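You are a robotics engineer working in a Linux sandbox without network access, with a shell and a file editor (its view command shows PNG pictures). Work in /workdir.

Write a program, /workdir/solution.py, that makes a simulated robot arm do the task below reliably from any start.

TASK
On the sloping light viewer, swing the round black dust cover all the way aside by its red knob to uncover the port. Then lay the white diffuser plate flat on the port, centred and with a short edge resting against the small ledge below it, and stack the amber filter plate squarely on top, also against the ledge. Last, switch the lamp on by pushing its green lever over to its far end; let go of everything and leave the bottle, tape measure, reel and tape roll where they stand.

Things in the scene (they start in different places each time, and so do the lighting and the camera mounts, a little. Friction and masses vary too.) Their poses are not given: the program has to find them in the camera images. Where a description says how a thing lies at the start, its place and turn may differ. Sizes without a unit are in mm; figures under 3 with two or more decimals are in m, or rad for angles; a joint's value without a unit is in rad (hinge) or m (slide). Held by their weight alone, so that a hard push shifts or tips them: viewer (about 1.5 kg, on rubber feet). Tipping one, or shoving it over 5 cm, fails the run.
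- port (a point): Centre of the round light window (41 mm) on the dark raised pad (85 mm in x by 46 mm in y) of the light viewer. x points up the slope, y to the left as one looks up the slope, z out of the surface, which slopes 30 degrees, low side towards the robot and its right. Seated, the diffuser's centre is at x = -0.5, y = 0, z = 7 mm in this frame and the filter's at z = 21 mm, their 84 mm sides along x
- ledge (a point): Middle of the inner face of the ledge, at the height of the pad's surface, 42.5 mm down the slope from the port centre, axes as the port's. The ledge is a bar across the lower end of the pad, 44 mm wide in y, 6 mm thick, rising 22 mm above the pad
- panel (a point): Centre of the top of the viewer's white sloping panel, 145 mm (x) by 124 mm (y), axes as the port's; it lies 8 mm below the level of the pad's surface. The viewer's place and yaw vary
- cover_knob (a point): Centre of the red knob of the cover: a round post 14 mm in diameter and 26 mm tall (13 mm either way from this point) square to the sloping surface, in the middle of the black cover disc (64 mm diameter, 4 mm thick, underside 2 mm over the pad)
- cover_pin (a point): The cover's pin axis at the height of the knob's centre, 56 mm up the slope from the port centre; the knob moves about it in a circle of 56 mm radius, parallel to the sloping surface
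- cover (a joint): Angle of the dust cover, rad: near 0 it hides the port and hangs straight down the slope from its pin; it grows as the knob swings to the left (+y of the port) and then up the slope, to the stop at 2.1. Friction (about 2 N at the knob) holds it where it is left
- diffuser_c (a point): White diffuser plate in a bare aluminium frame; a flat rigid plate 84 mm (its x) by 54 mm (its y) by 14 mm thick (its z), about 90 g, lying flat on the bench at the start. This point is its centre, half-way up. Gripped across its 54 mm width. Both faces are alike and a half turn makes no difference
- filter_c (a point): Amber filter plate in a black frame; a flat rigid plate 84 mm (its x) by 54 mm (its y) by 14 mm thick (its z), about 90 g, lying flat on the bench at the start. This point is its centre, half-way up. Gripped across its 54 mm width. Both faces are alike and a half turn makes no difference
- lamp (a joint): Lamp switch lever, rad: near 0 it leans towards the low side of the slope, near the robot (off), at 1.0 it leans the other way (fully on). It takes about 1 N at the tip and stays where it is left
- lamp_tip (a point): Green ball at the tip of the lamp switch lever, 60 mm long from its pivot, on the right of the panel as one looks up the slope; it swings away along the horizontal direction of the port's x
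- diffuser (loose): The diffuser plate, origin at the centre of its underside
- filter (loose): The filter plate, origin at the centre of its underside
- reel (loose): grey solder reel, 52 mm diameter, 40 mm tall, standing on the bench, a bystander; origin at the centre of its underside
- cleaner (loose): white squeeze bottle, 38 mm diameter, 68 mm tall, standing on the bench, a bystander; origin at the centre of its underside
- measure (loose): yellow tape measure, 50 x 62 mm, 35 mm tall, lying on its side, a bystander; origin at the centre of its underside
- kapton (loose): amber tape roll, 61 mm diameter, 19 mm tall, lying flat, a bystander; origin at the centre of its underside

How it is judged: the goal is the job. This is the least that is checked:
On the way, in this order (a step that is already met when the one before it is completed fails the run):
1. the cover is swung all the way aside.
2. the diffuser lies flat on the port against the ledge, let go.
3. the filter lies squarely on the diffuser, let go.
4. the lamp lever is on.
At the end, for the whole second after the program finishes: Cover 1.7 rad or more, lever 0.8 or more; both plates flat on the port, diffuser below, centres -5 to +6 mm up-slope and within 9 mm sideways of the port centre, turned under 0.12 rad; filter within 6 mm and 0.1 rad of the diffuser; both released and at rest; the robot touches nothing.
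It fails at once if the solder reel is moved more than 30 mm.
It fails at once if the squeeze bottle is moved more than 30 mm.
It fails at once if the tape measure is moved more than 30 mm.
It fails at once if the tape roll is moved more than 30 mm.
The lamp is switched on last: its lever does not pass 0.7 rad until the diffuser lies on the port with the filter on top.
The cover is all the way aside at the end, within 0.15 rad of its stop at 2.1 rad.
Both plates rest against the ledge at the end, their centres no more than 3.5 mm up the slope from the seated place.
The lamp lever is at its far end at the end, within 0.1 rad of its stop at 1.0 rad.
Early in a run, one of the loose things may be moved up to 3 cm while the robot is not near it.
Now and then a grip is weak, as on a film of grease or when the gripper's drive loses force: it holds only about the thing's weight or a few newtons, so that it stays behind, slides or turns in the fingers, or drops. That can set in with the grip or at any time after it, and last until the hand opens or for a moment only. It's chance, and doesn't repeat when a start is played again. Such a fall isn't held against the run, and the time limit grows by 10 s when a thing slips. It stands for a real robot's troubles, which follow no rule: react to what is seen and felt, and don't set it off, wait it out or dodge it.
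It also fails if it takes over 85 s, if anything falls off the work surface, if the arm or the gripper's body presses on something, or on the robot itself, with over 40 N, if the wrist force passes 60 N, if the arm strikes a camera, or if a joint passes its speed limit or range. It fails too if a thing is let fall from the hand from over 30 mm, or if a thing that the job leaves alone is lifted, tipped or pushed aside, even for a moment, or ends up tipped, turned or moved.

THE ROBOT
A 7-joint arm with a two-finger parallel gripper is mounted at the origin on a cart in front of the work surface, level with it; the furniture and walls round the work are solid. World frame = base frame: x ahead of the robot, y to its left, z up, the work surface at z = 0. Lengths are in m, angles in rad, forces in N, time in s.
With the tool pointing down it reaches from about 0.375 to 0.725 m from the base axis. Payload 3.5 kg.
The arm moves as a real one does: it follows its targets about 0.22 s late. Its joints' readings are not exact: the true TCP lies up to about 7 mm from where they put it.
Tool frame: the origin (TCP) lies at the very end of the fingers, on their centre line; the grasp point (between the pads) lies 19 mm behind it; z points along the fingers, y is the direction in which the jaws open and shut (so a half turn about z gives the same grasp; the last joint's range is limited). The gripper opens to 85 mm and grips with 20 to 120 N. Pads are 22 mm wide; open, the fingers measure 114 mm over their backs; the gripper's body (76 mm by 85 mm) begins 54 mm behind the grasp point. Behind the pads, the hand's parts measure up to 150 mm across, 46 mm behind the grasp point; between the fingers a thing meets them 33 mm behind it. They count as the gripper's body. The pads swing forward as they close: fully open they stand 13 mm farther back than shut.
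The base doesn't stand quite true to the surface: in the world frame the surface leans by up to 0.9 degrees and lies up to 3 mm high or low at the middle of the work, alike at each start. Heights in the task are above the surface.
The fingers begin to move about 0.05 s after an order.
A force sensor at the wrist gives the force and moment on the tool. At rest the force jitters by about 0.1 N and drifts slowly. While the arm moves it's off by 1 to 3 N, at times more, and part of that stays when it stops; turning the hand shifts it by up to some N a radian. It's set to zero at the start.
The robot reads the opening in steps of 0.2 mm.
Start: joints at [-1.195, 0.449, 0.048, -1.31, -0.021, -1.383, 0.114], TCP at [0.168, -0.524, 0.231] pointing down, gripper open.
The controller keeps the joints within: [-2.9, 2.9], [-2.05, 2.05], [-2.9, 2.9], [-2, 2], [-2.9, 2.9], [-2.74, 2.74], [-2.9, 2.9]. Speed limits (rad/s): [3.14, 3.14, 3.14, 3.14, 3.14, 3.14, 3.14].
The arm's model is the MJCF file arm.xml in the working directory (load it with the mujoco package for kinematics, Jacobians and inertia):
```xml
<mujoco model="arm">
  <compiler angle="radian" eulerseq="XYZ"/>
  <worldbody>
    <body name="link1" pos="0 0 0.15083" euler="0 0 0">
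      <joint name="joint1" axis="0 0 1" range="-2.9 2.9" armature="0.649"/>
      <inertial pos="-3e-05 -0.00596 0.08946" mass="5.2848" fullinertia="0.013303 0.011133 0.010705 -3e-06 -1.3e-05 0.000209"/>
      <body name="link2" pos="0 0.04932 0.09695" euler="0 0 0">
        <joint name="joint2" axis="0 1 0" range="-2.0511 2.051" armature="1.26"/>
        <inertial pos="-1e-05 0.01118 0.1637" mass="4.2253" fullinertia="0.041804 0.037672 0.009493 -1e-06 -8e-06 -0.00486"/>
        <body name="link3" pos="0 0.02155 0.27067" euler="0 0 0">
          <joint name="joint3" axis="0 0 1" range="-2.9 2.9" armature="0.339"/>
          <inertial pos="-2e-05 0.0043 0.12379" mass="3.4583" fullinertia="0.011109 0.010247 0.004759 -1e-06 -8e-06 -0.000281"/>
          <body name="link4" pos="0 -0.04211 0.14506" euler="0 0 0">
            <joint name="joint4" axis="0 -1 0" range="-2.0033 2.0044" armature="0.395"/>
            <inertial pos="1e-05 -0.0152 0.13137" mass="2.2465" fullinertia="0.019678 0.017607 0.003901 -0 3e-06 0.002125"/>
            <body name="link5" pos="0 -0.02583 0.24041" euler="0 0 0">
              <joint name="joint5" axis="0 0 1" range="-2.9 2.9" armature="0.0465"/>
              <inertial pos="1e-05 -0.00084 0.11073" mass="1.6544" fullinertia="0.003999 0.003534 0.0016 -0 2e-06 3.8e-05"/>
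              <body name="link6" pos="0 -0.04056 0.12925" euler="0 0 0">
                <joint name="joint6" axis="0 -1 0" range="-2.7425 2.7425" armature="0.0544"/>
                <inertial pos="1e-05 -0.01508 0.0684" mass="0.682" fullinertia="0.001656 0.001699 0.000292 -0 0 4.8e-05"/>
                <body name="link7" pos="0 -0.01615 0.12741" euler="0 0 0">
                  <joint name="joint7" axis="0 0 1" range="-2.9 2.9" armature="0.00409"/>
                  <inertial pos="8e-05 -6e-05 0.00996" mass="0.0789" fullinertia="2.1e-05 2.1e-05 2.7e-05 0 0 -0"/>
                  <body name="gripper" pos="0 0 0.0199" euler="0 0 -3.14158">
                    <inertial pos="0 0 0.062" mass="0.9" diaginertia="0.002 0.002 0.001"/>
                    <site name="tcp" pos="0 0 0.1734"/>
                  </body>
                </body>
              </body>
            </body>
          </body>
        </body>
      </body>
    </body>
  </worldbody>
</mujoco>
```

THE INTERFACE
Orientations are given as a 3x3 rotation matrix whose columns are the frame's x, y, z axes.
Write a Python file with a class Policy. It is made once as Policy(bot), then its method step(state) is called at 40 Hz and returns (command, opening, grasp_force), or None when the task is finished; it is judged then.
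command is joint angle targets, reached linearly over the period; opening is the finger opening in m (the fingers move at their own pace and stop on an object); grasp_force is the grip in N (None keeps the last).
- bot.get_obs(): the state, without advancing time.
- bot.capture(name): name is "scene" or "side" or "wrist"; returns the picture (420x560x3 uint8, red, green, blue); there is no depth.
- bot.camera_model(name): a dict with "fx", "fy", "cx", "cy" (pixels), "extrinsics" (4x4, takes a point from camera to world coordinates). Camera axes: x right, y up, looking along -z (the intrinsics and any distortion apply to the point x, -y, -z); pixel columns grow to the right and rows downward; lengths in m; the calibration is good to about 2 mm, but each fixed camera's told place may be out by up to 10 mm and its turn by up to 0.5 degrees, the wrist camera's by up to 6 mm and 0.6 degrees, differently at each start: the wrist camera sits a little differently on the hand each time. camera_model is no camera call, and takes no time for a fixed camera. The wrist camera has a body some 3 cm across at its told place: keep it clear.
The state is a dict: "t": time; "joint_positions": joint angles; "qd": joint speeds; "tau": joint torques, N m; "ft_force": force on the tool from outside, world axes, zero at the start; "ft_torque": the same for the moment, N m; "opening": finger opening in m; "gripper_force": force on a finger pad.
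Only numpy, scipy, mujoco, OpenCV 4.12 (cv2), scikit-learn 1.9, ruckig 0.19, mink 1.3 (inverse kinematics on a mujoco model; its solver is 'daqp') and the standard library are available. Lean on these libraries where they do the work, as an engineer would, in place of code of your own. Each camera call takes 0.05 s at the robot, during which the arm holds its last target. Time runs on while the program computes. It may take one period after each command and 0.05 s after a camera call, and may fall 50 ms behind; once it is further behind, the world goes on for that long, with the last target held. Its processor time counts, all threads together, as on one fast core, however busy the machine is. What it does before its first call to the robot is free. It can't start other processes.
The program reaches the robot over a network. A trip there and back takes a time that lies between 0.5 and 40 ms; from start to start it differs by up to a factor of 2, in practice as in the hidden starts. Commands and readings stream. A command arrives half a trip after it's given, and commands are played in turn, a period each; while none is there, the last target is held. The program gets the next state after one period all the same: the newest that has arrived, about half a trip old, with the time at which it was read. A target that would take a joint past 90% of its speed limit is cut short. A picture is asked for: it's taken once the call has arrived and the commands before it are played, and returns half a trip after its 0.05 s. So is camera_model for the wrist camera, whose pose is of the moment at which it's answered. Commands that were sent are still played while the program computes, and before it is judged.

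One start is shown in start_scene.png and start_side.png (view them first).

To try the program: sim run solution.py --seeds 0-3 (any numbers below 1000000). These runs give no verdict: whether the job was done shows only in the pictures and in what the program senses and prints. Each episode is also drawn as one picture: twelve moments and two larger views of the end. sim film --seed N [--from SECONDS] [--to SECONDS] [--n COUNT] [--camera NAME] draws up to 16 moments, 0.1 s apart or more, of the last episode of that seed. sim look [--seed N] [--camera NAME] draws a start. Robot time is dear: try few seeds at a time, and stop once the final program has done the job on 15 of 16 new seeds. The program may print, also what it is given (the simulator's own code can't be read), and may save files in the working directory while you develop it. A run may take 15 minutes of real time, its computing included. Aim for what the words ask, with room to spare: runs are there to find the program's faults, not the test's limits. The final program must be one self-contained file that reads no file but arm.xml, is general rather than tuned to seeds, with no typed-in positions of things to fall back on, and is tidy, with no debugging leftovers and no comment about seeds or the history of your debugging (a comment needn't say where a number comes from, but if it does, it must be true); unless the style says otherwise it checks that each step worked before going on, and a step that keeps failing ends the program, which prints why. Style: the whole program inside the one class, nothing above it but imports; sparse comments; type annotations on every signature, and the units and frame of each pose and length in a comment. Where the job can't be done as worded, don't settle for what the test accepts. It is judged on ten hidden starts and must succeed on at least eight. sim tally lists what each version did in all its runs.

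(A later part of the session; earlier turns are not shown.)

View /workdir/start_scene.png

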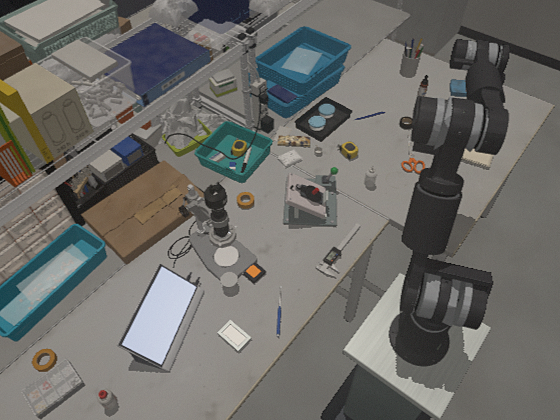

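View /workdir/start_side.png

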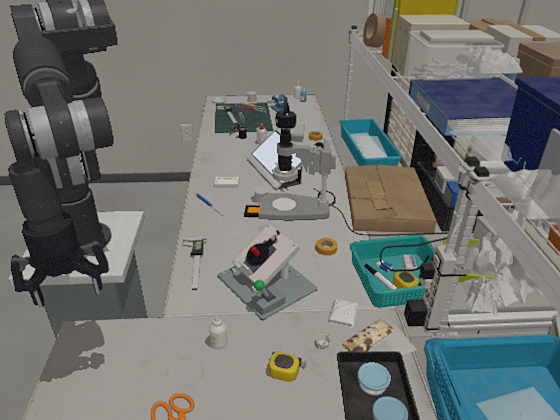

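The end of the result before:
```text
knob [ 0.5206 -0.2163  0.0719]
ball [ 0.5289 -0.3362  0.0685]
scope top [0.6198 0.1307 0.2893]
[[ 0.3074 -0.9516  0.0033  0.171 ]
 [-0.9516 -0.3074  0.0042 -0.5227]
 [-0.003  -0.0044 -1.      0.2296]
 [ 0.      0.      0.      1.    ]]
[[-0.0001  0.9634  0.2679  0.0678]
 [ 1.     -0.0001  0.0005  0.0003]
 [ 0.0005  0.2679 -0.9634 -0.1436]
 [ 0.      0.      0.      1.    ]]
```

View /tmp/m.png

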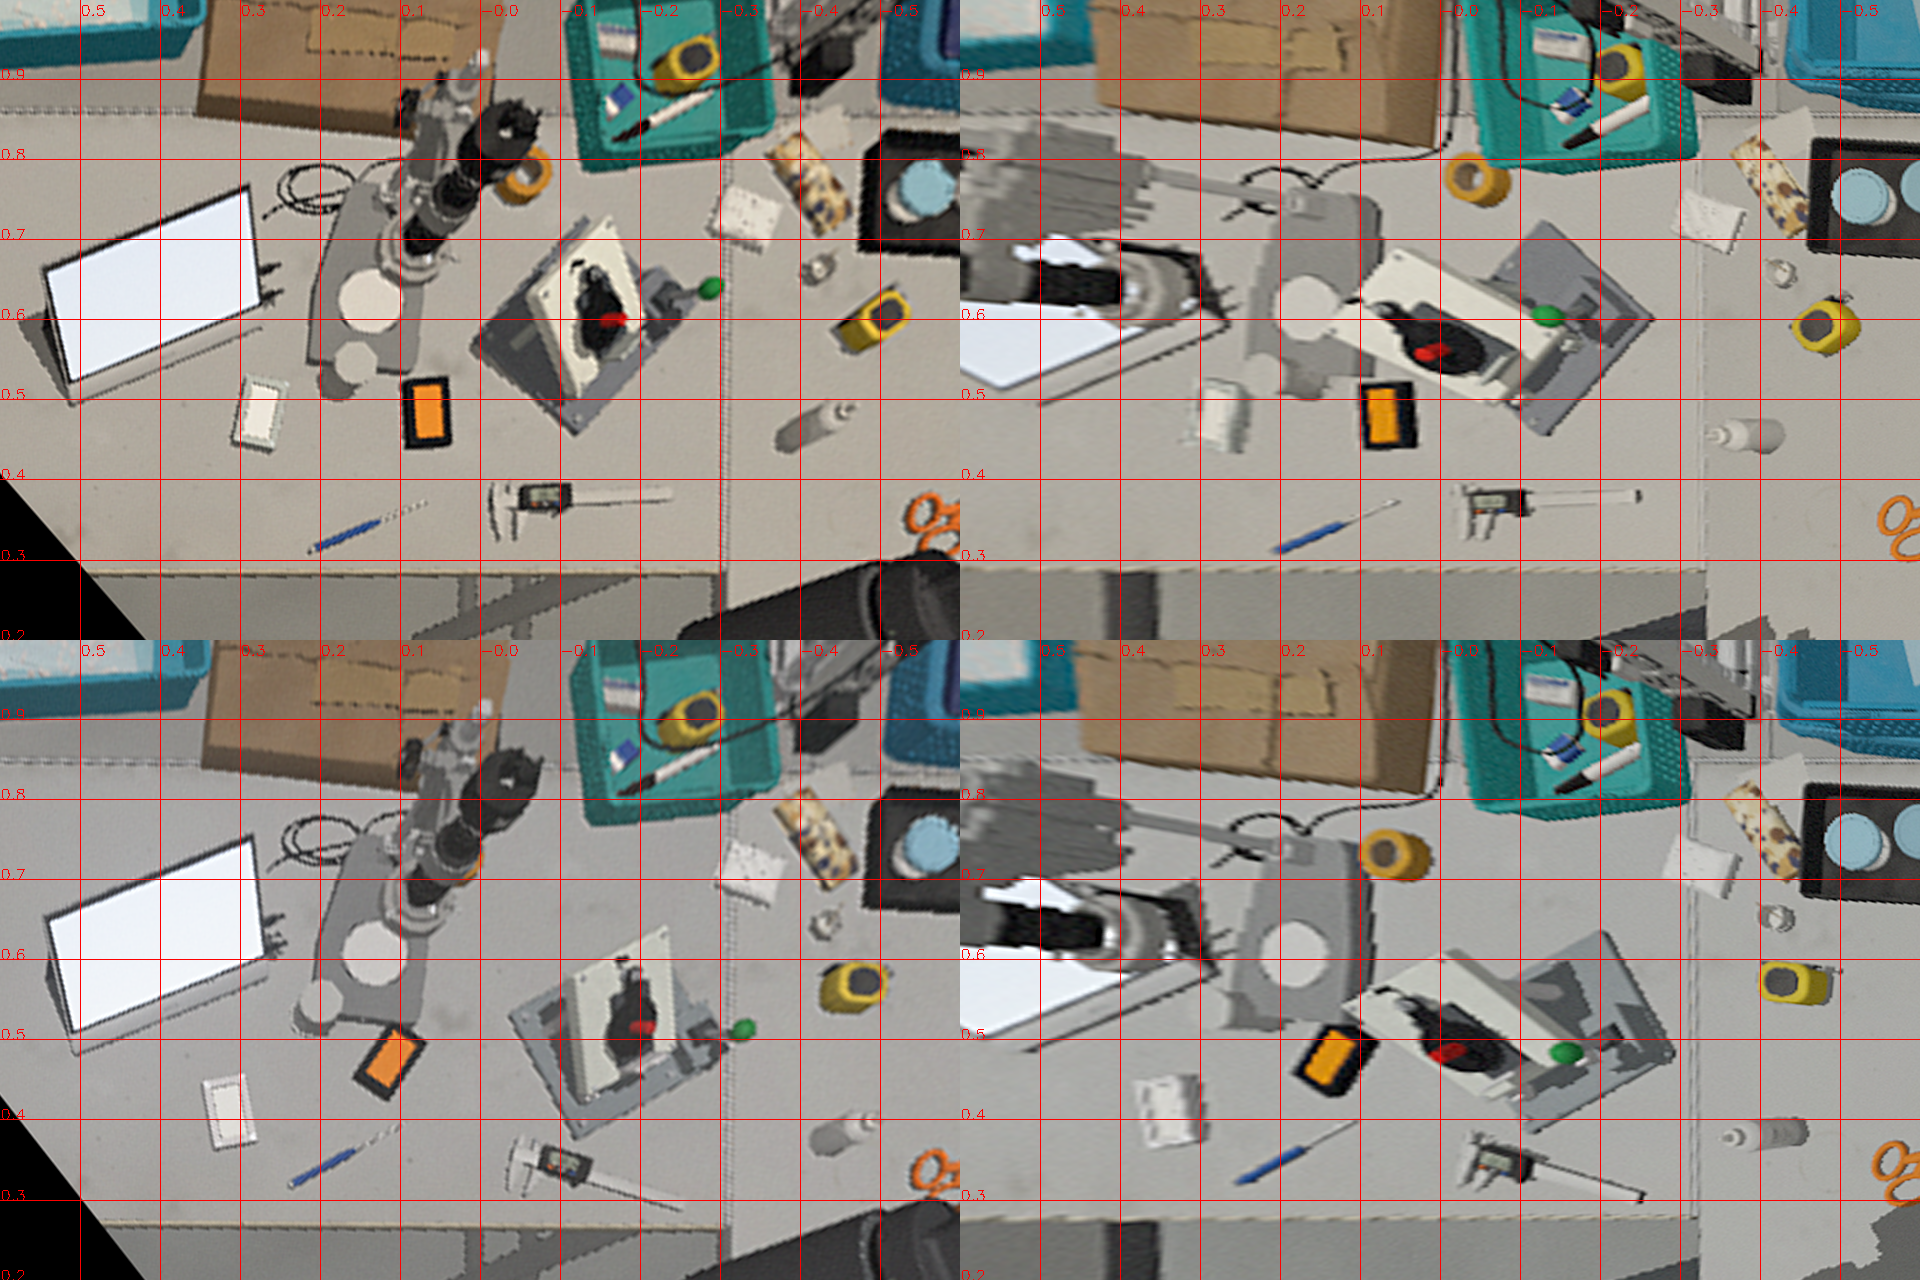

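```bash
cd /workdir; cat > dev/core.py <<'E'
import cv2, mink, mujoco, numpy as np, ruckig, pickle, time
from scipy.spatial.transform import Rotation as Rot
def pose(R,p):
    T=np.eye(4);T[:3,:3]=R;T[:3,3]=p;return T
def rot(ax,a): return pose(Rot.from_euler(ax,a).as_matrix(),[0,0,0])
def tr(x,y,z): return pose(np.eye(3),[x,y,z])
def proj(c,P):
    T=np.linalg.inv(c['extrinsics']);p=P@T[:3,:3].T+T[:3,3]
    return np.stack([c['cx']+c['fx']*p[...,0]/-p[...,2],c['cy']+c['fy']*p[...,1]/p[...,2]],-1)
def ray(c,u):
    E=c['extrinsics'];d=E[:3,:3]@np.array([(u[0]-c['cx'])/c['fx'],-(u[1]-c['cy'])/c['fy'],-1]);return E[:3,3],d/np.linalg.norm(d)
def tri(rs):
    A=sum(np.eye(3)-np.outer(d,d) for o,d in rs);b=sum((np.eye(3)-np.outer(d,d))@o for o,d in rs);p=np.linalg.solve(A,b)
    return p,max(np.linalg.norm(np.cross(p-o,d)) for o,d in rs)
def blobs(im,kind):
    h,s,v=cv2.split(cv2.cvtColor(im,cv2.COLOR_RGB2HSV))
    m={'red':((h<6)|(h>172))&(s>150)&(v>50),'green':(h>55)&(h<78)&(s>120)&(v>40)}[kind]
    n,l,st,c=cv2.connectedComponentsWithStats(m.astype('u1'))
    return [c[i] for i in range(1,n) if 10<st[i,4]<300]
class Core:
    def __init__(s,bot):
        s.bot=bot;s.m=mujoco.MjModel.from_xml_path('arm.xml');s.cfg=mink.Configuration(s.m)
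        s.ft=mink.FrameTask('tcp','site',1.,.3);s.pt=mink.PostureTask(s.m,1e-3);s.lim=[mink.ConfigurationLimit(s.m,min_distance_from_limits=.05)]
        s.q=None;s.op=.085;s.gf=20;s.log=[];s.shots=[]
    def fk(s,q):
        s.cfg.update(q);return s.cfg.get_transform_frame_to_world('tcp','site').as_matrix()
    def ik(s,T,q,n=3,rest=None):
        s.cfg.update(q);s.ft.set_target(mink.SE3.from_matrix(T));s.pt.set_target(q if rest is None else rest)
        for _ in range(n):
            v=mink.solve_ik(s.cfg,[s.ft,s.pt],1.,'daqp',damping=1e-4,limits=s.lim);v/=max(1,abs(v).max()/.3);s.cfg.integrate_inplace(v,1.)
        return s.cfg.q.copy()
    def prof(s,v,a):
        i=ruckig.InputParameter(1);i.target_position=[1.];i.max_velocity=[v];i.max_acceleration=[a];i.max_jerk=[a*8]
        t=ruckig.Trajectory(1);ruckig.Ruckig(1).calculate(i,t)
        return [t.at_time(min(k*.025,t.duration))[0][0] for k in range(1,int(t.duration/.025)+2)]
    def jmove(s,q):
        q0=s.q;d=max(abs((q-q0)/np.array([1,1,1,1,1.3,1.3,2])).max(),1e-4)
        for u in s.prof(1.1/d,2.5/d): s.q=q0+u*(q-q0);yield
    def goto(s,T,yaw):
        az=np.arctan2(T[1,3],T[0,3]);q=np.array([az,.4,0,-1.4,0,-1.35,az-yaw])
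        q=s.ik(T,q,40);print(np.round(q,2),np.round(np.linalg.norm(s.fk(q)-T),4));yield from s.jmove(q)
    def wait(s,t):
        for _ in range(int(t*40)): yield
    def shot(s,tag,cams=('wrist',)):
        for n in cams: s.shots.append(dict(tag=tag,name=n,im=s.bot.capture(n),cam=s.bot.camera_model(n),st=s.bot.get_obs(),qc=s.q.copy()))
    def step(s,st):
        s.st=st
        if s.q is None: s.q=st['joint_positions'].copy();s.g=s.run()
        try: next(s.g)
        except StopIteration:
            pickle.dump((s.shots,s.log),open('data/sv_%d.pkl'%time.time(),'wb'));return None
        s.log.append((st,s.q.copy()));return s.q,s.op,s.gf
    def coarse(s):
        s.shot('start',('scene','side','wrist'));a,b=s.shots[:2];r={}
        for k in('red','green'):
            c=[tri([ray(a['cam'],u),ray(b['cam'],w)]) for u in blobs(a['im'],k) for w in blobs(b['im'],k)]
            r[k]=[p for p,e in c if e<.012 and .04<p[2]<.15 and .3<np.hypot(*p[:2])<.8]
        print(r);return r['red'][0],r['green'][0]
E
cat > dev/survey.py <<'E'
import sys;sys.path.insert(0,'/workdir/dev')
from core import *
class Policy(Core):
    def run(s):
        k,b=s.coarse();d=b-k;print(np.arctan2(d[1],d[0]),np.linalg.norm(d))
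        yaw=np.arctan2(d[1],d[0])+np.pi/2+.1
        P=tr(*k)@rot('z',yaw)@rot('y',-np.pi/6);F=rot('x',np.pi)
        for h,a in((.10,0),(.05,0),(.10,-1.0),(.10,-2.0),(.10,-np.pi),(.05,-np.pi)):
            yield from s.goto(P@tr(0,0,h)@rot('z',a)@F,yaw+a);yield from s.wait(.7);s.shot('port')
        for a in(-2.5,-1.2,0,1.2):
            yield from s.goto(tr(k[0],k[1]-.02,.2)@rot('z',a)@F,a);yield from s.wait(.7);s.shot('top')
        for y in(.1,.28):
            yield from s.goto(tr(.44,y,.14)@rot('z',2.9)@F,2.9);yield from s.wait(.7);s.shot('plates')
        for o in(.07,.054,.03,0):
            s.op=o;yield from s.wait(.8);s.shot('fingers')
        yield from s.goto(tr(.36,.3,.025)@rot('z',2.9)@F,2.9);yield from s.wait(.5)
        T=s.fk(s.q);f0=s.st['ft_force'].copy()
        for i in range(160):
            T[2,3]-=.01*.025;s.q=s.ik(T,s.q);yield
            if s.st['ft_force'][2]-f0[2]>6:break
        print('touch',s.st['t'],T[:3,3],s.fk(s.st['joint_positions'])[:3,3])
        s.q=s.ik(s.fk(s.st['joint_positions']),s.q);yield from s.wait(1)
        T[2,3]+=.03;yield from s.jmove(s.ik(T,s.q,10));yield from s.wait(.5)
E
python - <<'E'
import sys;sys.path.insert(0,'dev')
from core import *
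import glob
c=Core(None);F=rot('x',np.pi)
q=np.array([0,.4,0,-1.4,0,-1.35,0]);print(c.fk(q).round(2));q[6]=.5;print(c.fk(q).round(2))
for k in ([.48,-.16,.1],[.57,-.1,.1]):
  for yaw in (.45,.95):
    P=tr(*k)@rot('z',yaw)@rot('y',-np.pi/6)
    for h,a in((.10,0),(.0,0),(.10,-np.pi),(.0,-np.pi)):
        next(c.goto(P@tr(0,0,h)@rot('z',a)@F,yaw+a)) if setattr(c,'q',q) is None else 0
for y in(.1,.28): next(c.goto(tr(.44,y,.14)@rot('z',2.9)@F,2.9))
next(c.goto(tr(.36,.3,.025)@rot('z',2.9)@F,2.9))
E
```

```text
[[ 1.   -0.   -0.01  0.52]
 [-0.   -1.    0.   -0.05]
 [-0.01  0.   -1.    0.23]
 [ 0.    0.    0.    1.  ]]
[[ 0.88 -0.48 -0.01  0.52]
 [-0.48 -0.88 -0.   -0.05]
 [-0.01  0.   -1.    0.23]
 [ 0.    0.    0.    1.  ]]
[-0.54  0.17 -0.07 -1.87  0.59 -0.92 -1.38] 0.0
[-0.45  0.36 -0.07 -1.89  0.73 -0.71 -1.48] 0.0001
[-0.54  0.17 -0.07 -1.87  0.59 -0.92  1.76] 0.0
[-0.45  0.36 -0.07 -1.89  0.73 -0.71  1.66] 0.0001
[-0.7   0.37  0.06 -1.59  0.53 -1.24 -1.79] 0.0
[-0.63  0.47  0.11 -1.71  0.57 -1.   -1.81] 0.0
[-0.7   0.37  0.06 -1.59  0.53 -1.24  1.35] 0.0
[-0.63  0.47  0.11 -1.71  0.57 -1.    1.33] 0.0
[-0.38  0.24  0.03 -1.78  0.51 -0.81 -1.1 ] 0.0
[-0.36  0.42  0.11 -1.79  0.54 -0.6  -1.13] 0.0
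[-0.38  0.24  0.03 -1.78  0.51 -0.81  2.04] 0.0
[-0.36  0.42  0.11 -1.79  0.54 -0.6   2.01] 0.0
[-0.53  0.44  0.11 -1.49  0.51 -1.17 -1.58] 0.0
[-0.48  0.55  0.16 -1.57  0.53 -0.95 -1.59] 0.0
[-0.53  0.44  0.11 -1.49  0.51 -1.17  1.56] 0.0
[-0.48  0.55  0.16 -1.57  0.53 -0.95  1.55] 0.0
[ 0.37  0.32 -0.03 -1.77  0.01 -1.05 -2.57] 0.0
[ 0.67  0.46  0.   -1.56 -0.   -1.13 -2.23] 0.0
[ 0.88  0.54 -0.1  -1.82  0.07 -0.78 -2.15] 0.0
```

```bash
cd /workdir; sim run dev/survey.py --seeds 0; ls data pics
cat > dev/sheet.py <<'E'
import pickle,sys,cv2,numpy as np
sh=pickle.load(open(sys.argv[1],'rb'))[0];ims=[]
for i,s in enumerate(sh):
    if len(sys.argv)>2 and str(i) not in sys.argv[2:]:continue
    im=s['im'][...,::-1].copy();cv2.putText(im,f"{i} {s['tag']}",(5,15),0,.5,(0,0,255));ims.append(im)
while len(ims)%4:ims.append(0*ims[0])
cv2.imwrite('/tmp/m.png',np.vstack([np.hstack(ims[i:i+4]) for i in range(0,len(ims),4)]))
E
python dev/sheet.py data/sv_*.pkl $(seq 3 18)
```

View /tmp/m.png

```text
seed 0: ran (33.66 s)
  peaks (forces smoothed over 0.04 s; joint_speed as a share of its limit): {'wrist_N': 13.83, 'joint_speed': 0.64}
  printed:
    {'red': [array([ 0.47729173, -0.14327468,  0.09418709])], 'green': [array([ 0.47662527, -0.26557791,  0.08626148])]}
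    -1.5762455026371007 0.12256157956790083
    [ 0.34  0.2  -0.79 -1.95  0.65 -0.67 -0.94] 0.0002
    [ 0.21  0.32 -0.68 -1.95  0.83 -0.61 -1.11] 0.0002
    [ 0.34  0.2  -0.79 -1.95  0.65 -0.67  0.06] 0.0002
    [ 0.34  0.2  -0.79 -1.95  0.65 -0.67  1.06] 0.0002
    [ 0.34  0.2  -0.79 -1.95  0.65 -0.67  2.2 ] 0.0002
    [ 0.21  0.32 -0.68 -1.95  0.83 -0.61  2.03] 0.0002
    [-0.23  0.37  0.   -1.52 -0.   -1.26  2.28] 0.0
    [-0.23  0.37  0.   -1.52 -0.   -1.26  0.98] 0.0
    [-0.23  0.37  0.   -1.52 -0.   -1.26 -0.22] 0.0
    [-0.23  0.37  0.   -1.52 -0.   -1.26 -1.42] 0.0
    [ 0.37  0.32 -0.03 -1.77  0.01 -1.05 -2.57] 0.0
    [ 0.67  0.46  0.   -1.56 -0.   -1.13 -2.23] 0.0
    [ 0.88  0.54 -0.1  -1.82  0.07 -0.78 -2.15] 0.0
    touch 30.3917 [ 0.3600019   0.30000093 -0.00199814] [0.36000486 0.29998994 0.00042195]
seed 0 drawn, picture: /workdir/pics/film_3_0.png
1 run
data:
p0_1799219628510.pkl
p0_1799219629278.pkl
sv_1799219877.pkl

pics:
film_3_0.png
look_1.png
look_10.png
look_11.png
look_12.png
look_13.png
look_14.png
look_15.png
look_2.png
look_3.png
look_4.png
look_5.png
look_6.png
look_7.png
look_8.png
look_9.png
```

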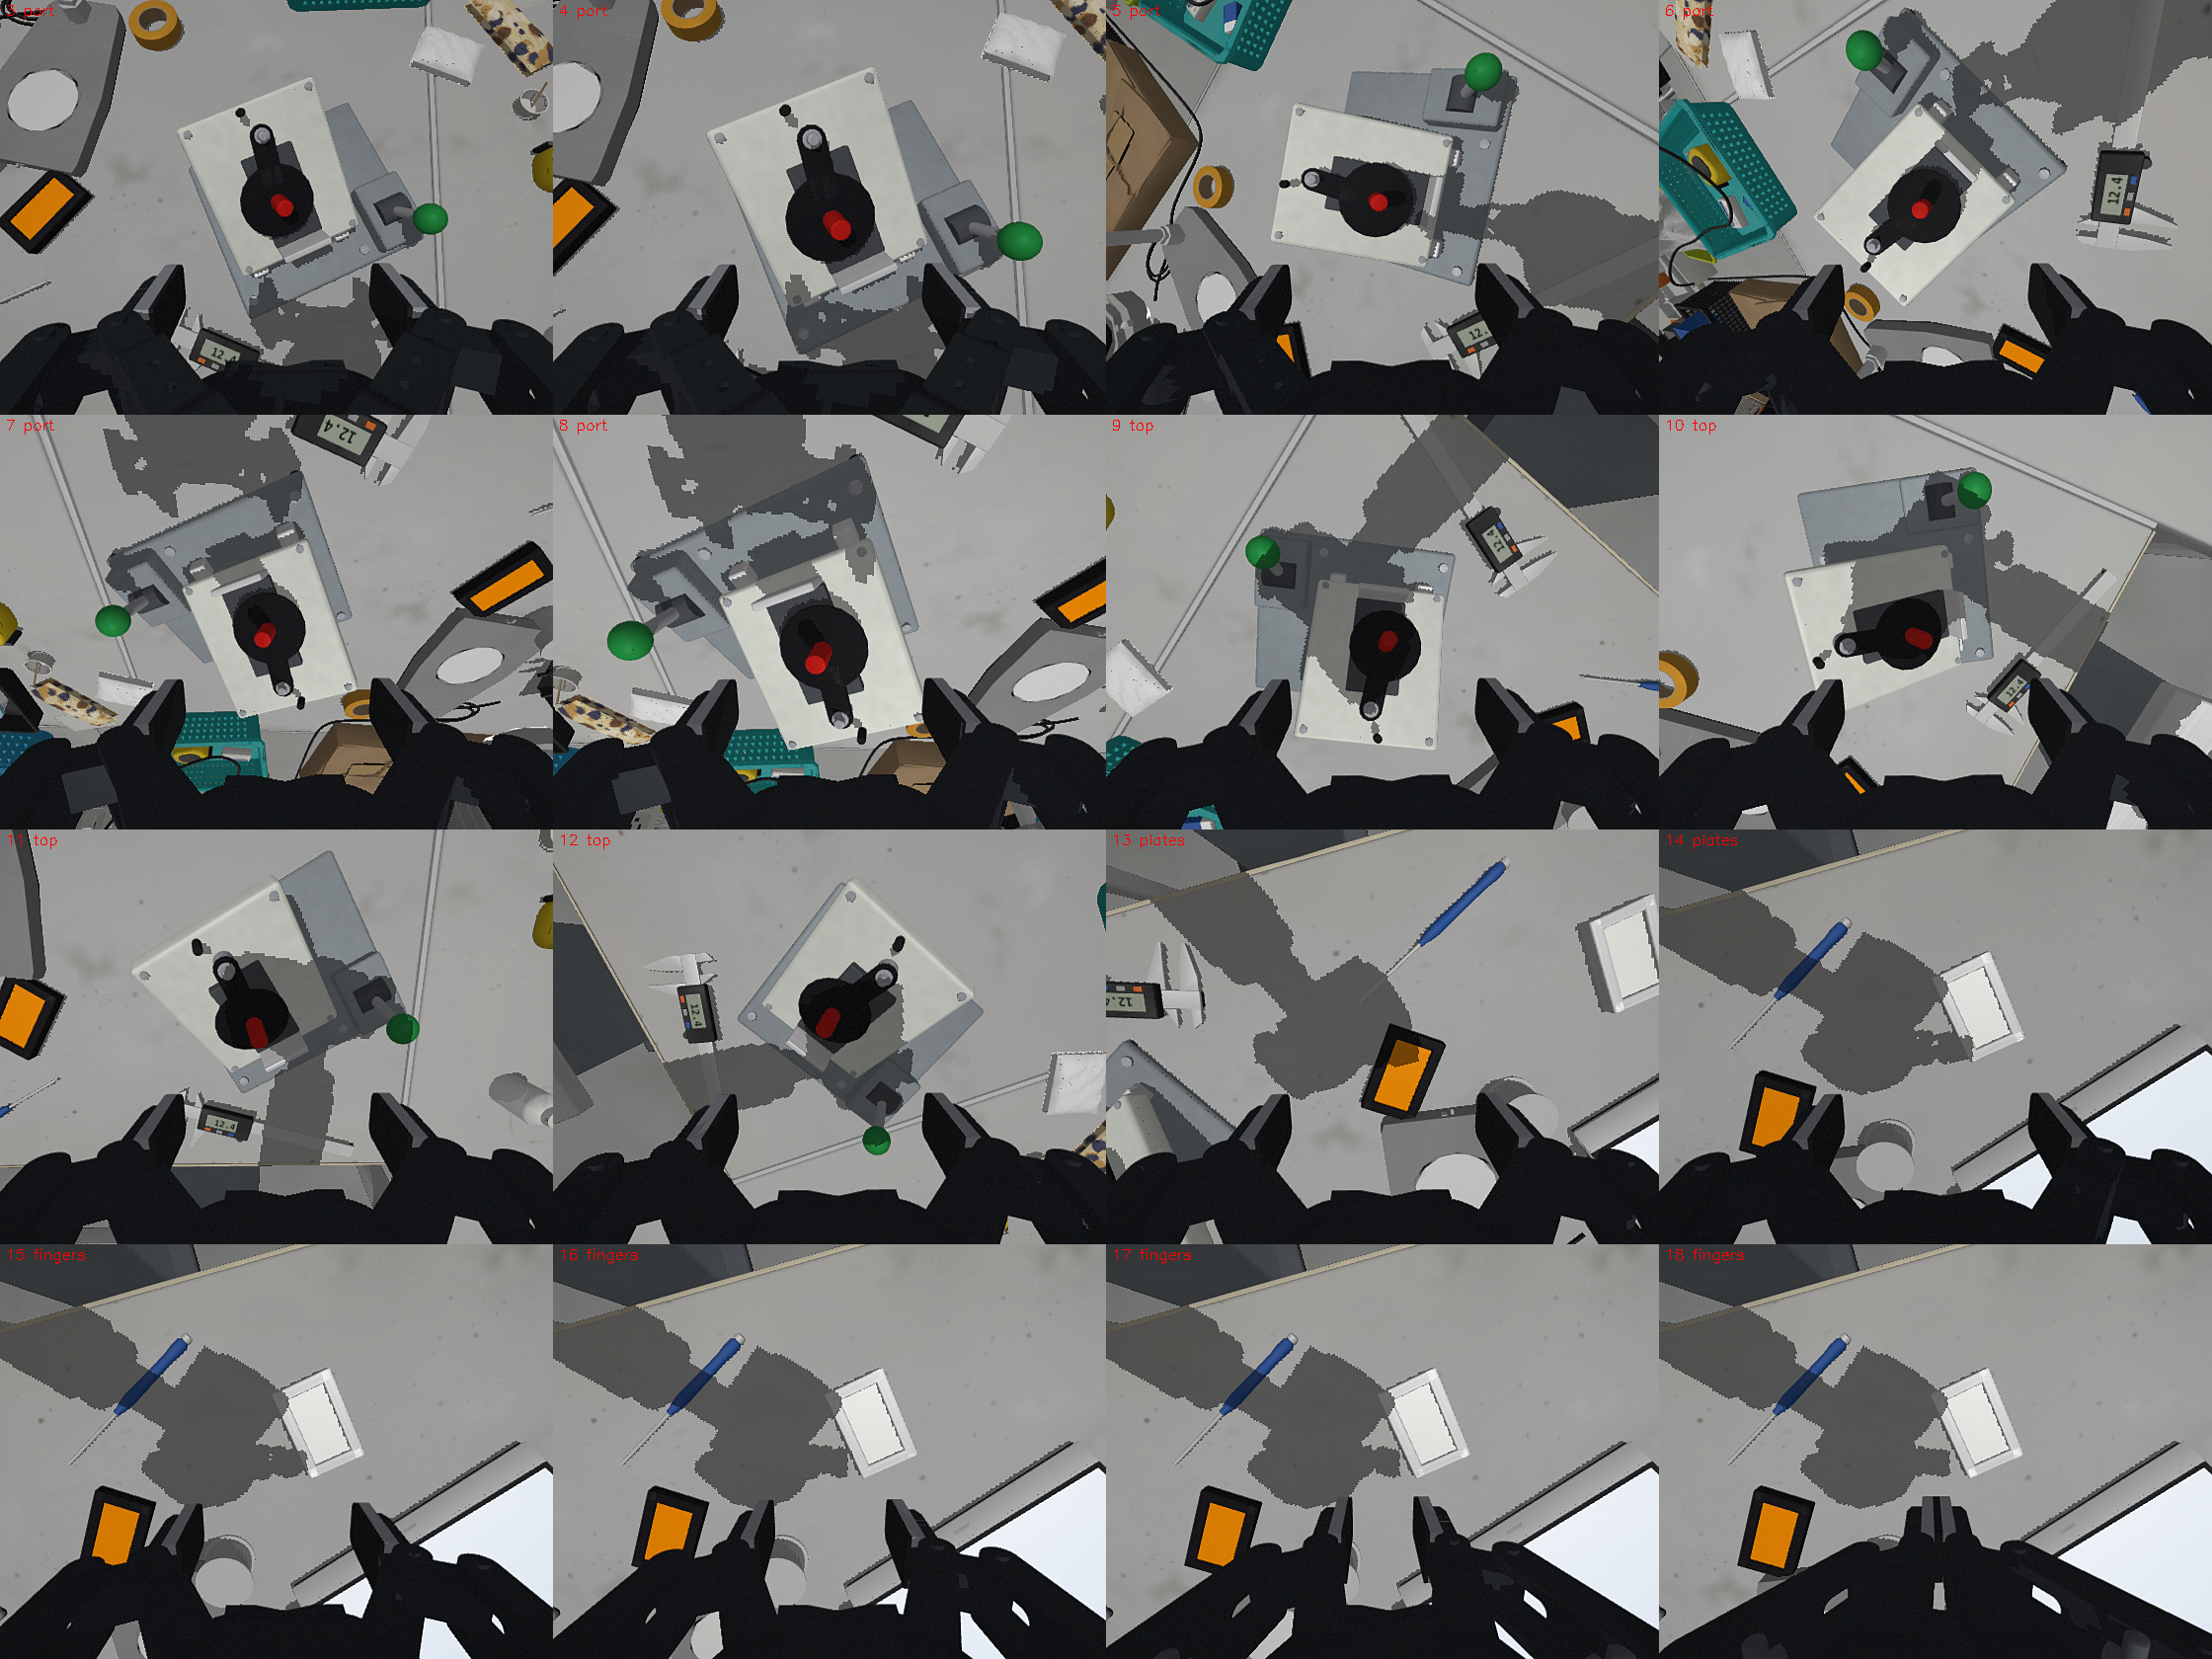

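```bash
cd /workdir; cat > /tmp/z.py <<'E'
import pickle,glob,cv2,numpy as np
np.set_printoptions(precision=4,suppress=True,linewidth=150)
import sys;sys.path.insert(0,'dev')
from core import *
sh,log=pickle.load(open(glob.glob('data/sv_*')[0],'rb'))
def z(i,x,y,w=270,k=3.5): return cv2.resize(sh[i]['im'][y:y+w,x:x+w,::-1],None,fx=k,fy=k,interpolation=cv2.INTER_CUBIC)
cv2.imwrite('/tmp/m.png',np.vstack([np.hstack([z(4,140,55),z(8,140,90)]),np.hstack([z(13,200,130),z(16,170,90)])]))
c=Core(None)
for st,q in log:
    if 29.7<st['t']<31.6: print(round(st['t'],3),c.fk(q)[2,3].round(5),c.fk(st['joint_positions'])[2,3].round(5),st['ft_force'].round(1),st['ft_torque'].round(2))
for s in sh[3:]: print(s['st']['opening'],s['st']['ft_force'].round(1),(s['st']['joint_positions']-s['qc']),(np.linalg.inv(c.fk(s['st']['joint_positions']))@s['cam']['extrinsics'])[:3,3])
E
python /tmp/z.py; python -c "import matplotlib"
```

View /tmp/m.png

```text
29.717 0.0045 0.00707 [ 0.4 -1.3 -0.2] [-0.03 -0.03  0.01]
29.742 0.00425 0.00682 [ 0.8 -1.  -0. ] [-0.04 -0.03  0.01]
29.767 0.004 0.00656 [ 0.5 -1.  -0.1] [-0.03 -0.01  0.  ]
29.792 0.00375 0.00632 [ 0.3 -0.9 -0.2] [-0.05 -0.02  0.  ]
29.817 0.0035 0.00607 [ 0.4 -0.7  0.1] [-0.02 -0.02  0.03]
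29.842 0.00325 0.00582 [ 0.5 -1.3 -0. ] [-0.03 -0.03  0.01]
29.867 0.003 0.00557 [ 0.4 -1.1  0. ] [-0.04 -0.02  0.  ]
29.892 0.00275 0.00532 [ 0.6 -1.1 -0.1] [-0.05 -0.02 -0.01]
29.917 0.0025 0.00507 [ 0.5 -0.9 -0.1] [-0.03 -0.03  0.01]
29.942 0.00225 0.00482 [ 0.5 -0.9 -0.2] [-0.01 -0.04  0.01]
29.967 0.002 0.00457 [ 0.7 -0.8  0.1] [-0.03 -0.03  0.02]
29.992 0.00175 0.00432 [ 0.5 -0.8 -0.1] [-0.05 -0.02  0.01]
30.017 0.0015 0.00407 [ 0.4 -1.1 -0.1] [-0.03 -0.03  0.01]
30.042 0.00125 0.00381 [ 0.4 -1.4  0.1] [-0.03 -0.02  0.01]
30.067 0.001 0.00356 [ 0.6 -1.4  0. ] [-0.04 -0.03  0.01]
30.092 0.00075 0.00332 [ 0.6 -1.4  0.1] [-0.03 -0.02  0.01]
30.117 0.0005 0.00307 [ 0.5 -1.3  0.2] [-0.05 -0.03  0.02]
30.142 0.00025 0.00282 [ 0.4 -1.2  0.3] [-0.02 -0.04  0.01]
30.167 0.0 0.00257 [ 0.8 -1.3  0.1] [-0.03 -0.03  0.01]
30.192 -0.00025 0.00231 [ 0.5 -1.3  0.2] [-0.04 -0.03  0.02]
30.217 -0.0005 0.00206 [ 0.5 -1.4  0.2] [-0.04 -0.04  0.01]
30.242 -0.00075 0.00182 [ 0.7 -1.3 -0.1] [-0.04 -0.02  0.01]
30.267 -0.001 0.00157 [ 0.7 -1.   0.1] [-0.03 -0.04  0.  ]
30.292 -0.00125 0.00132 [ 0.6 -1.   0. ] [-0.05 -0.04  0.01]
30.317 -0.0015 0.00106 [ 0.5 -1.2  0.1] [-0.04 -0.02  0.01]
30.342 -0.00175 0.00081 [ 0.7 -1.2  0. ] [-0.04 -0.04  0.01]
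30.367 -0.002 0.00056 [ 0.6 -1.2  0.1] [-0.03 -0.03  0.01]
30.392 0.00042 0.00042 [-0.1 -1.   7. ] [0.04 0.06 0.01]
30.417 0.00042 0.00038 [ 0.  -0.8  9.2] [0.06 0.08 0.  ]
30.442 0.00042 0.00035 [-0.3 -0.7 12.8] [0.07 0.1  0.01]
30.467 0.00042 0.00033 [-0.  -0.7 14.3] [0.04 0.04 0.01]
30.492 0.00042 0.00034 [-0.  -0.8 14. ] [0.03 0.03 0.01]
30.517 0.00042 0.00034 [ 0.1 -1.  13.9] [0.02 0.03 0.  ]
30.542 0.00042 0.00034 [ 0.1 -0.8 14. ] [0.04 0.05 0.01]
30.567 0.00042 0.00034 [-0.1 -0.9 13.8] [0.04 0.04 0.02]
30.592 0.00042 0.00034 [ 0.1 -0.6 13.9] [ 0.01  0.03 -0.01]
30.617 0.00042 0.00034 [-0.1 -0.7 14.1] [0.04 0.04 0.  ]
30.642 0.00042 0.00034 [ 0.  -0.8 13.8] [0.04 0.05 0.02]
30.667 0.00042 0.00034 [ 0.1 -0.9 13.9] [0.03 0.03 0.01]
30.692 0.00042 0.00034 [ 0.  -1.1 13.8] [0.02 0.03 0.01]
30.717 0.00042 0.00034 [-0.2 -0.7 13.9] [0.04 0.03 0.02]
30.742 0.00042 0.00034 [-0.2 -0.8 13.9] [ 0.04  0.04 -0.  ]
30.767 0.00042 0.00034 [-0.  -1.  13.9] [0.03 0.05 0.01]
30.792 0.00042 0.00034 [ 0.  -0.8 13.9] [0.04 0.02 0.02]
30.817 0.00042 0.00034 [-0.1 -1.  13.8] [0.02 0.03 0.01]
30.842 0.00042 0.00034 [ 0.  -0.8 13.9] [ 0.02  0.05 -0.  ]
30.867 0.00042 0.00034 [ 0.  -0.9 14.1] [0.04 0.04 0.01]
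30.892 0.00042 0.00034 [-0.1 -0.8 14. ] [0.03 0.04 0.02]
30.917 0.00042 0.00034 [-0.  -0.8 13.8] [0.03 0.03 0.  ]
30.942 0.00042 0.00034 [-0.2 -1.  13.9] [0.02 0.04 0.01]
30.967 0.00042 0.00034 [ 0.1 -0.8 13.7] [0.04 0.03 0.03]
30.992 0.00042 0.00034 [ 0.1 -0.9 14. ] [0.04 0.03 0.  ]
31.017 0.00042 0.00034 [ 0.  -0.8 13.8] [0.05 0.02 0.02]
31.042 0.00042 0.00034 [-0.  -0.9 13.8] [0.02 0.04 0.01]
31.067 0.00042 0.00034 [ 0.1 -0.8 14. ] [0.03 0.03 0.01]
31.092 0.00042 0.00034 [ 0.1 -0.9 13.6] [0.04 0.04 0.02]
31.117 0.00042 0.00034 [ 0.  -1.  13.6] [0.04 0.03 0.  ]
31.142 0.00042 0.00034 [ 0.  -0.7 13.8] [0.03 0.04 0.01]
31.167 0.00042 0.00034 [-0.  -0.9 14. ] [0.04 0.03 0.01]
31.192 0.00042 0.00034 [ 0.1 -0.9 13.7] [ 0.05  0.03 -0.  ]
31.217 0.00042 0.00034 [ 0.  -0.9 14. ] [0.03 0.04 0.01]
31.242 0.00042 0.00034 [ 0.  -0.7 13.8] [0.04 0.04 0.01]
31.267 0.00042 0.00034 [ 0.1 -0.9 13.8] [0.03 0.04 0.01]
31.292 0.00042 0.00034 [-0.  -0.8 13.8] [0.03 0.03 0.01]
31.317 0.00042 0.00034 [-0.  -0.7 14. ] [0.04 0.03 0.02]
31.342 0.00042 0.00034 [-0.1 -0.9 14. ] [0.02 0.03 0.  ]
31.367 0.00042 0.00034 [ 0.  -0.8 13.9] [0.04 0.03 0.01]
31.392 0.00045 0.00034 [-0.1 -0.8 14. ] [0.02 0.01 0.  ]
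31.417 0.00065 0.00034 [ 0.2 -0.8 13.9] [0.03 0.02 0.01]
31.442 0.00119 0.00034 [ 0.1 -0.8 14. ] [0.04 0.03 0.02]
31.467 0.00224 0.00034 [-0.2 -0.7 13.9] [0.02 0.04 0.  ]
31.492 0.00395 0.00034 [-0.  -0.8 14. ] [0.03 0.03 0.  ]
31.517 0.00629 0.00034 [ 0.1 -0.9 13.8] [0.03 0.03 0.01]
31.542 0.00908 0.00034 [-0.  -0.8 14. ] [0.03 0.02 0.01]
31.567 0.01215 0.00034 [ 0.1 -0.9 14.1] [0.04 0.01 0.02]
31.592 0.01533 0.00036 [ 0.2 -0.7 12.7] [ 0.02 -0.    0.02]
0.08508500000000001 [-0.8 -0.4 -0.7] [-0.0002  0.      0.0001  0.0001 -0.     -0.0003 -0.0001] [ 0.0678  0.0003 -0.1436]
0.08508500000000001 [-0.6 -0.1 -0.3] [-0.0007 -0.0001 -0.0001 -0.0001 -0.     -0.      0.    ] [ 0.0678  0.0003 -0.1436]
0.08508500000000001 [-0.1 -0.1 -0.1] [ 0.0009  0.0001  0.0001 -0.0002  0.0001  0.0001  0.0001] [ 0.0678  0.0003 -0.1436]
0.08508500000000001 [0.6 0.  0.2] [-0.      0.      0.     -0.0002  0.      0.     -0.0001] [ 0.0678  0.0003 -0.1436]
0.08508500000000001 [ 0.9 -1.   0.4] [ 0.      0.     -0.0002 -0.0002 -0.0001 -0.0002 -0.0001] [ 0.0678  0.0003 -0.1436]
0.08508500000000001 [ 0.5 -1.1 -0. ] [-0.0007 -0.0001 -0.0001 -0.0001 -0.0001 -0.0001 -0.0001] [ 0.0678  0.0003 -0.1436]
0.08508500000000001 [ 0.6 -0.4 -0.2] [ 0.0001 -0.     -0.0001 -0.0001  0.0001  0.0003 -0.    ] [ 0.0678  0.0003 -0.1436]
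0.08508500000000001 [-0.1  0.2  0. ] [-0.      0.     -0.     -0.      0.      0.0001  0.0001] [ 0.0678  0.0003 -0.1436]
0.08508500000000001 [-0.7 -0.4 -0.2] [-0.     -0.     -0.     -0.      0.     -0.0001  0.0001] [ 0.0678  0.0003 -0.1436]
0.08508500000000001 [-0.7 -1.2 -0.2] [-0.      0.      0.     -0.      0.     -0.0001  0.0001] [ 0.0678  0.0003 -0.1436]
0.08508500000000001 [ 0.4 -1.   0.1] [-0.0016  0.0001  0.0001  0.0002 -0.0001 -0.0001  0.0001] [ 0.0678  0.0003 -0.1436]
0.08508500000000001 [ 0.6 -0.7 -0.3] [-0.0022 -0.0001 -0.0003 -0.0001 -0.0002  0.0002  0.0001] [ 0.0678  0.0003 -0.1436]
0.07005700000000001 [ 0.4 -1.1  0. ] [ 0.0001 -0.      0.     -0.     -0.0002  0.      0.0001] [ 0.0678  0.0003 -0.1436]
0.053924 [ 0.7 -1.2  0.1] [ 0.0001 -0.      0.     -0.     -0.0002  0.      0.0001] [ 0.0678  0.0003 -0.1436]
0.030056 [ 0.4 -1.1 -0.1] [ 0.0001  0.      0.      0.0002 -0.0002  0.      0.0001] [ 0.0678  0.0003 -0.1436]
0.0 [ 0.5 -1.1  0.2] [ 0.0001 -0.      0.      0.0002 -0.0002  0.      0.0001] [ 0.0678  0.0003 -0.1436]
Traceback (most recent call last):
  File "<string>", line 1, in <module>
    import matplotlib
ModuleNotFoundError: No module named 'matplotlib'
```

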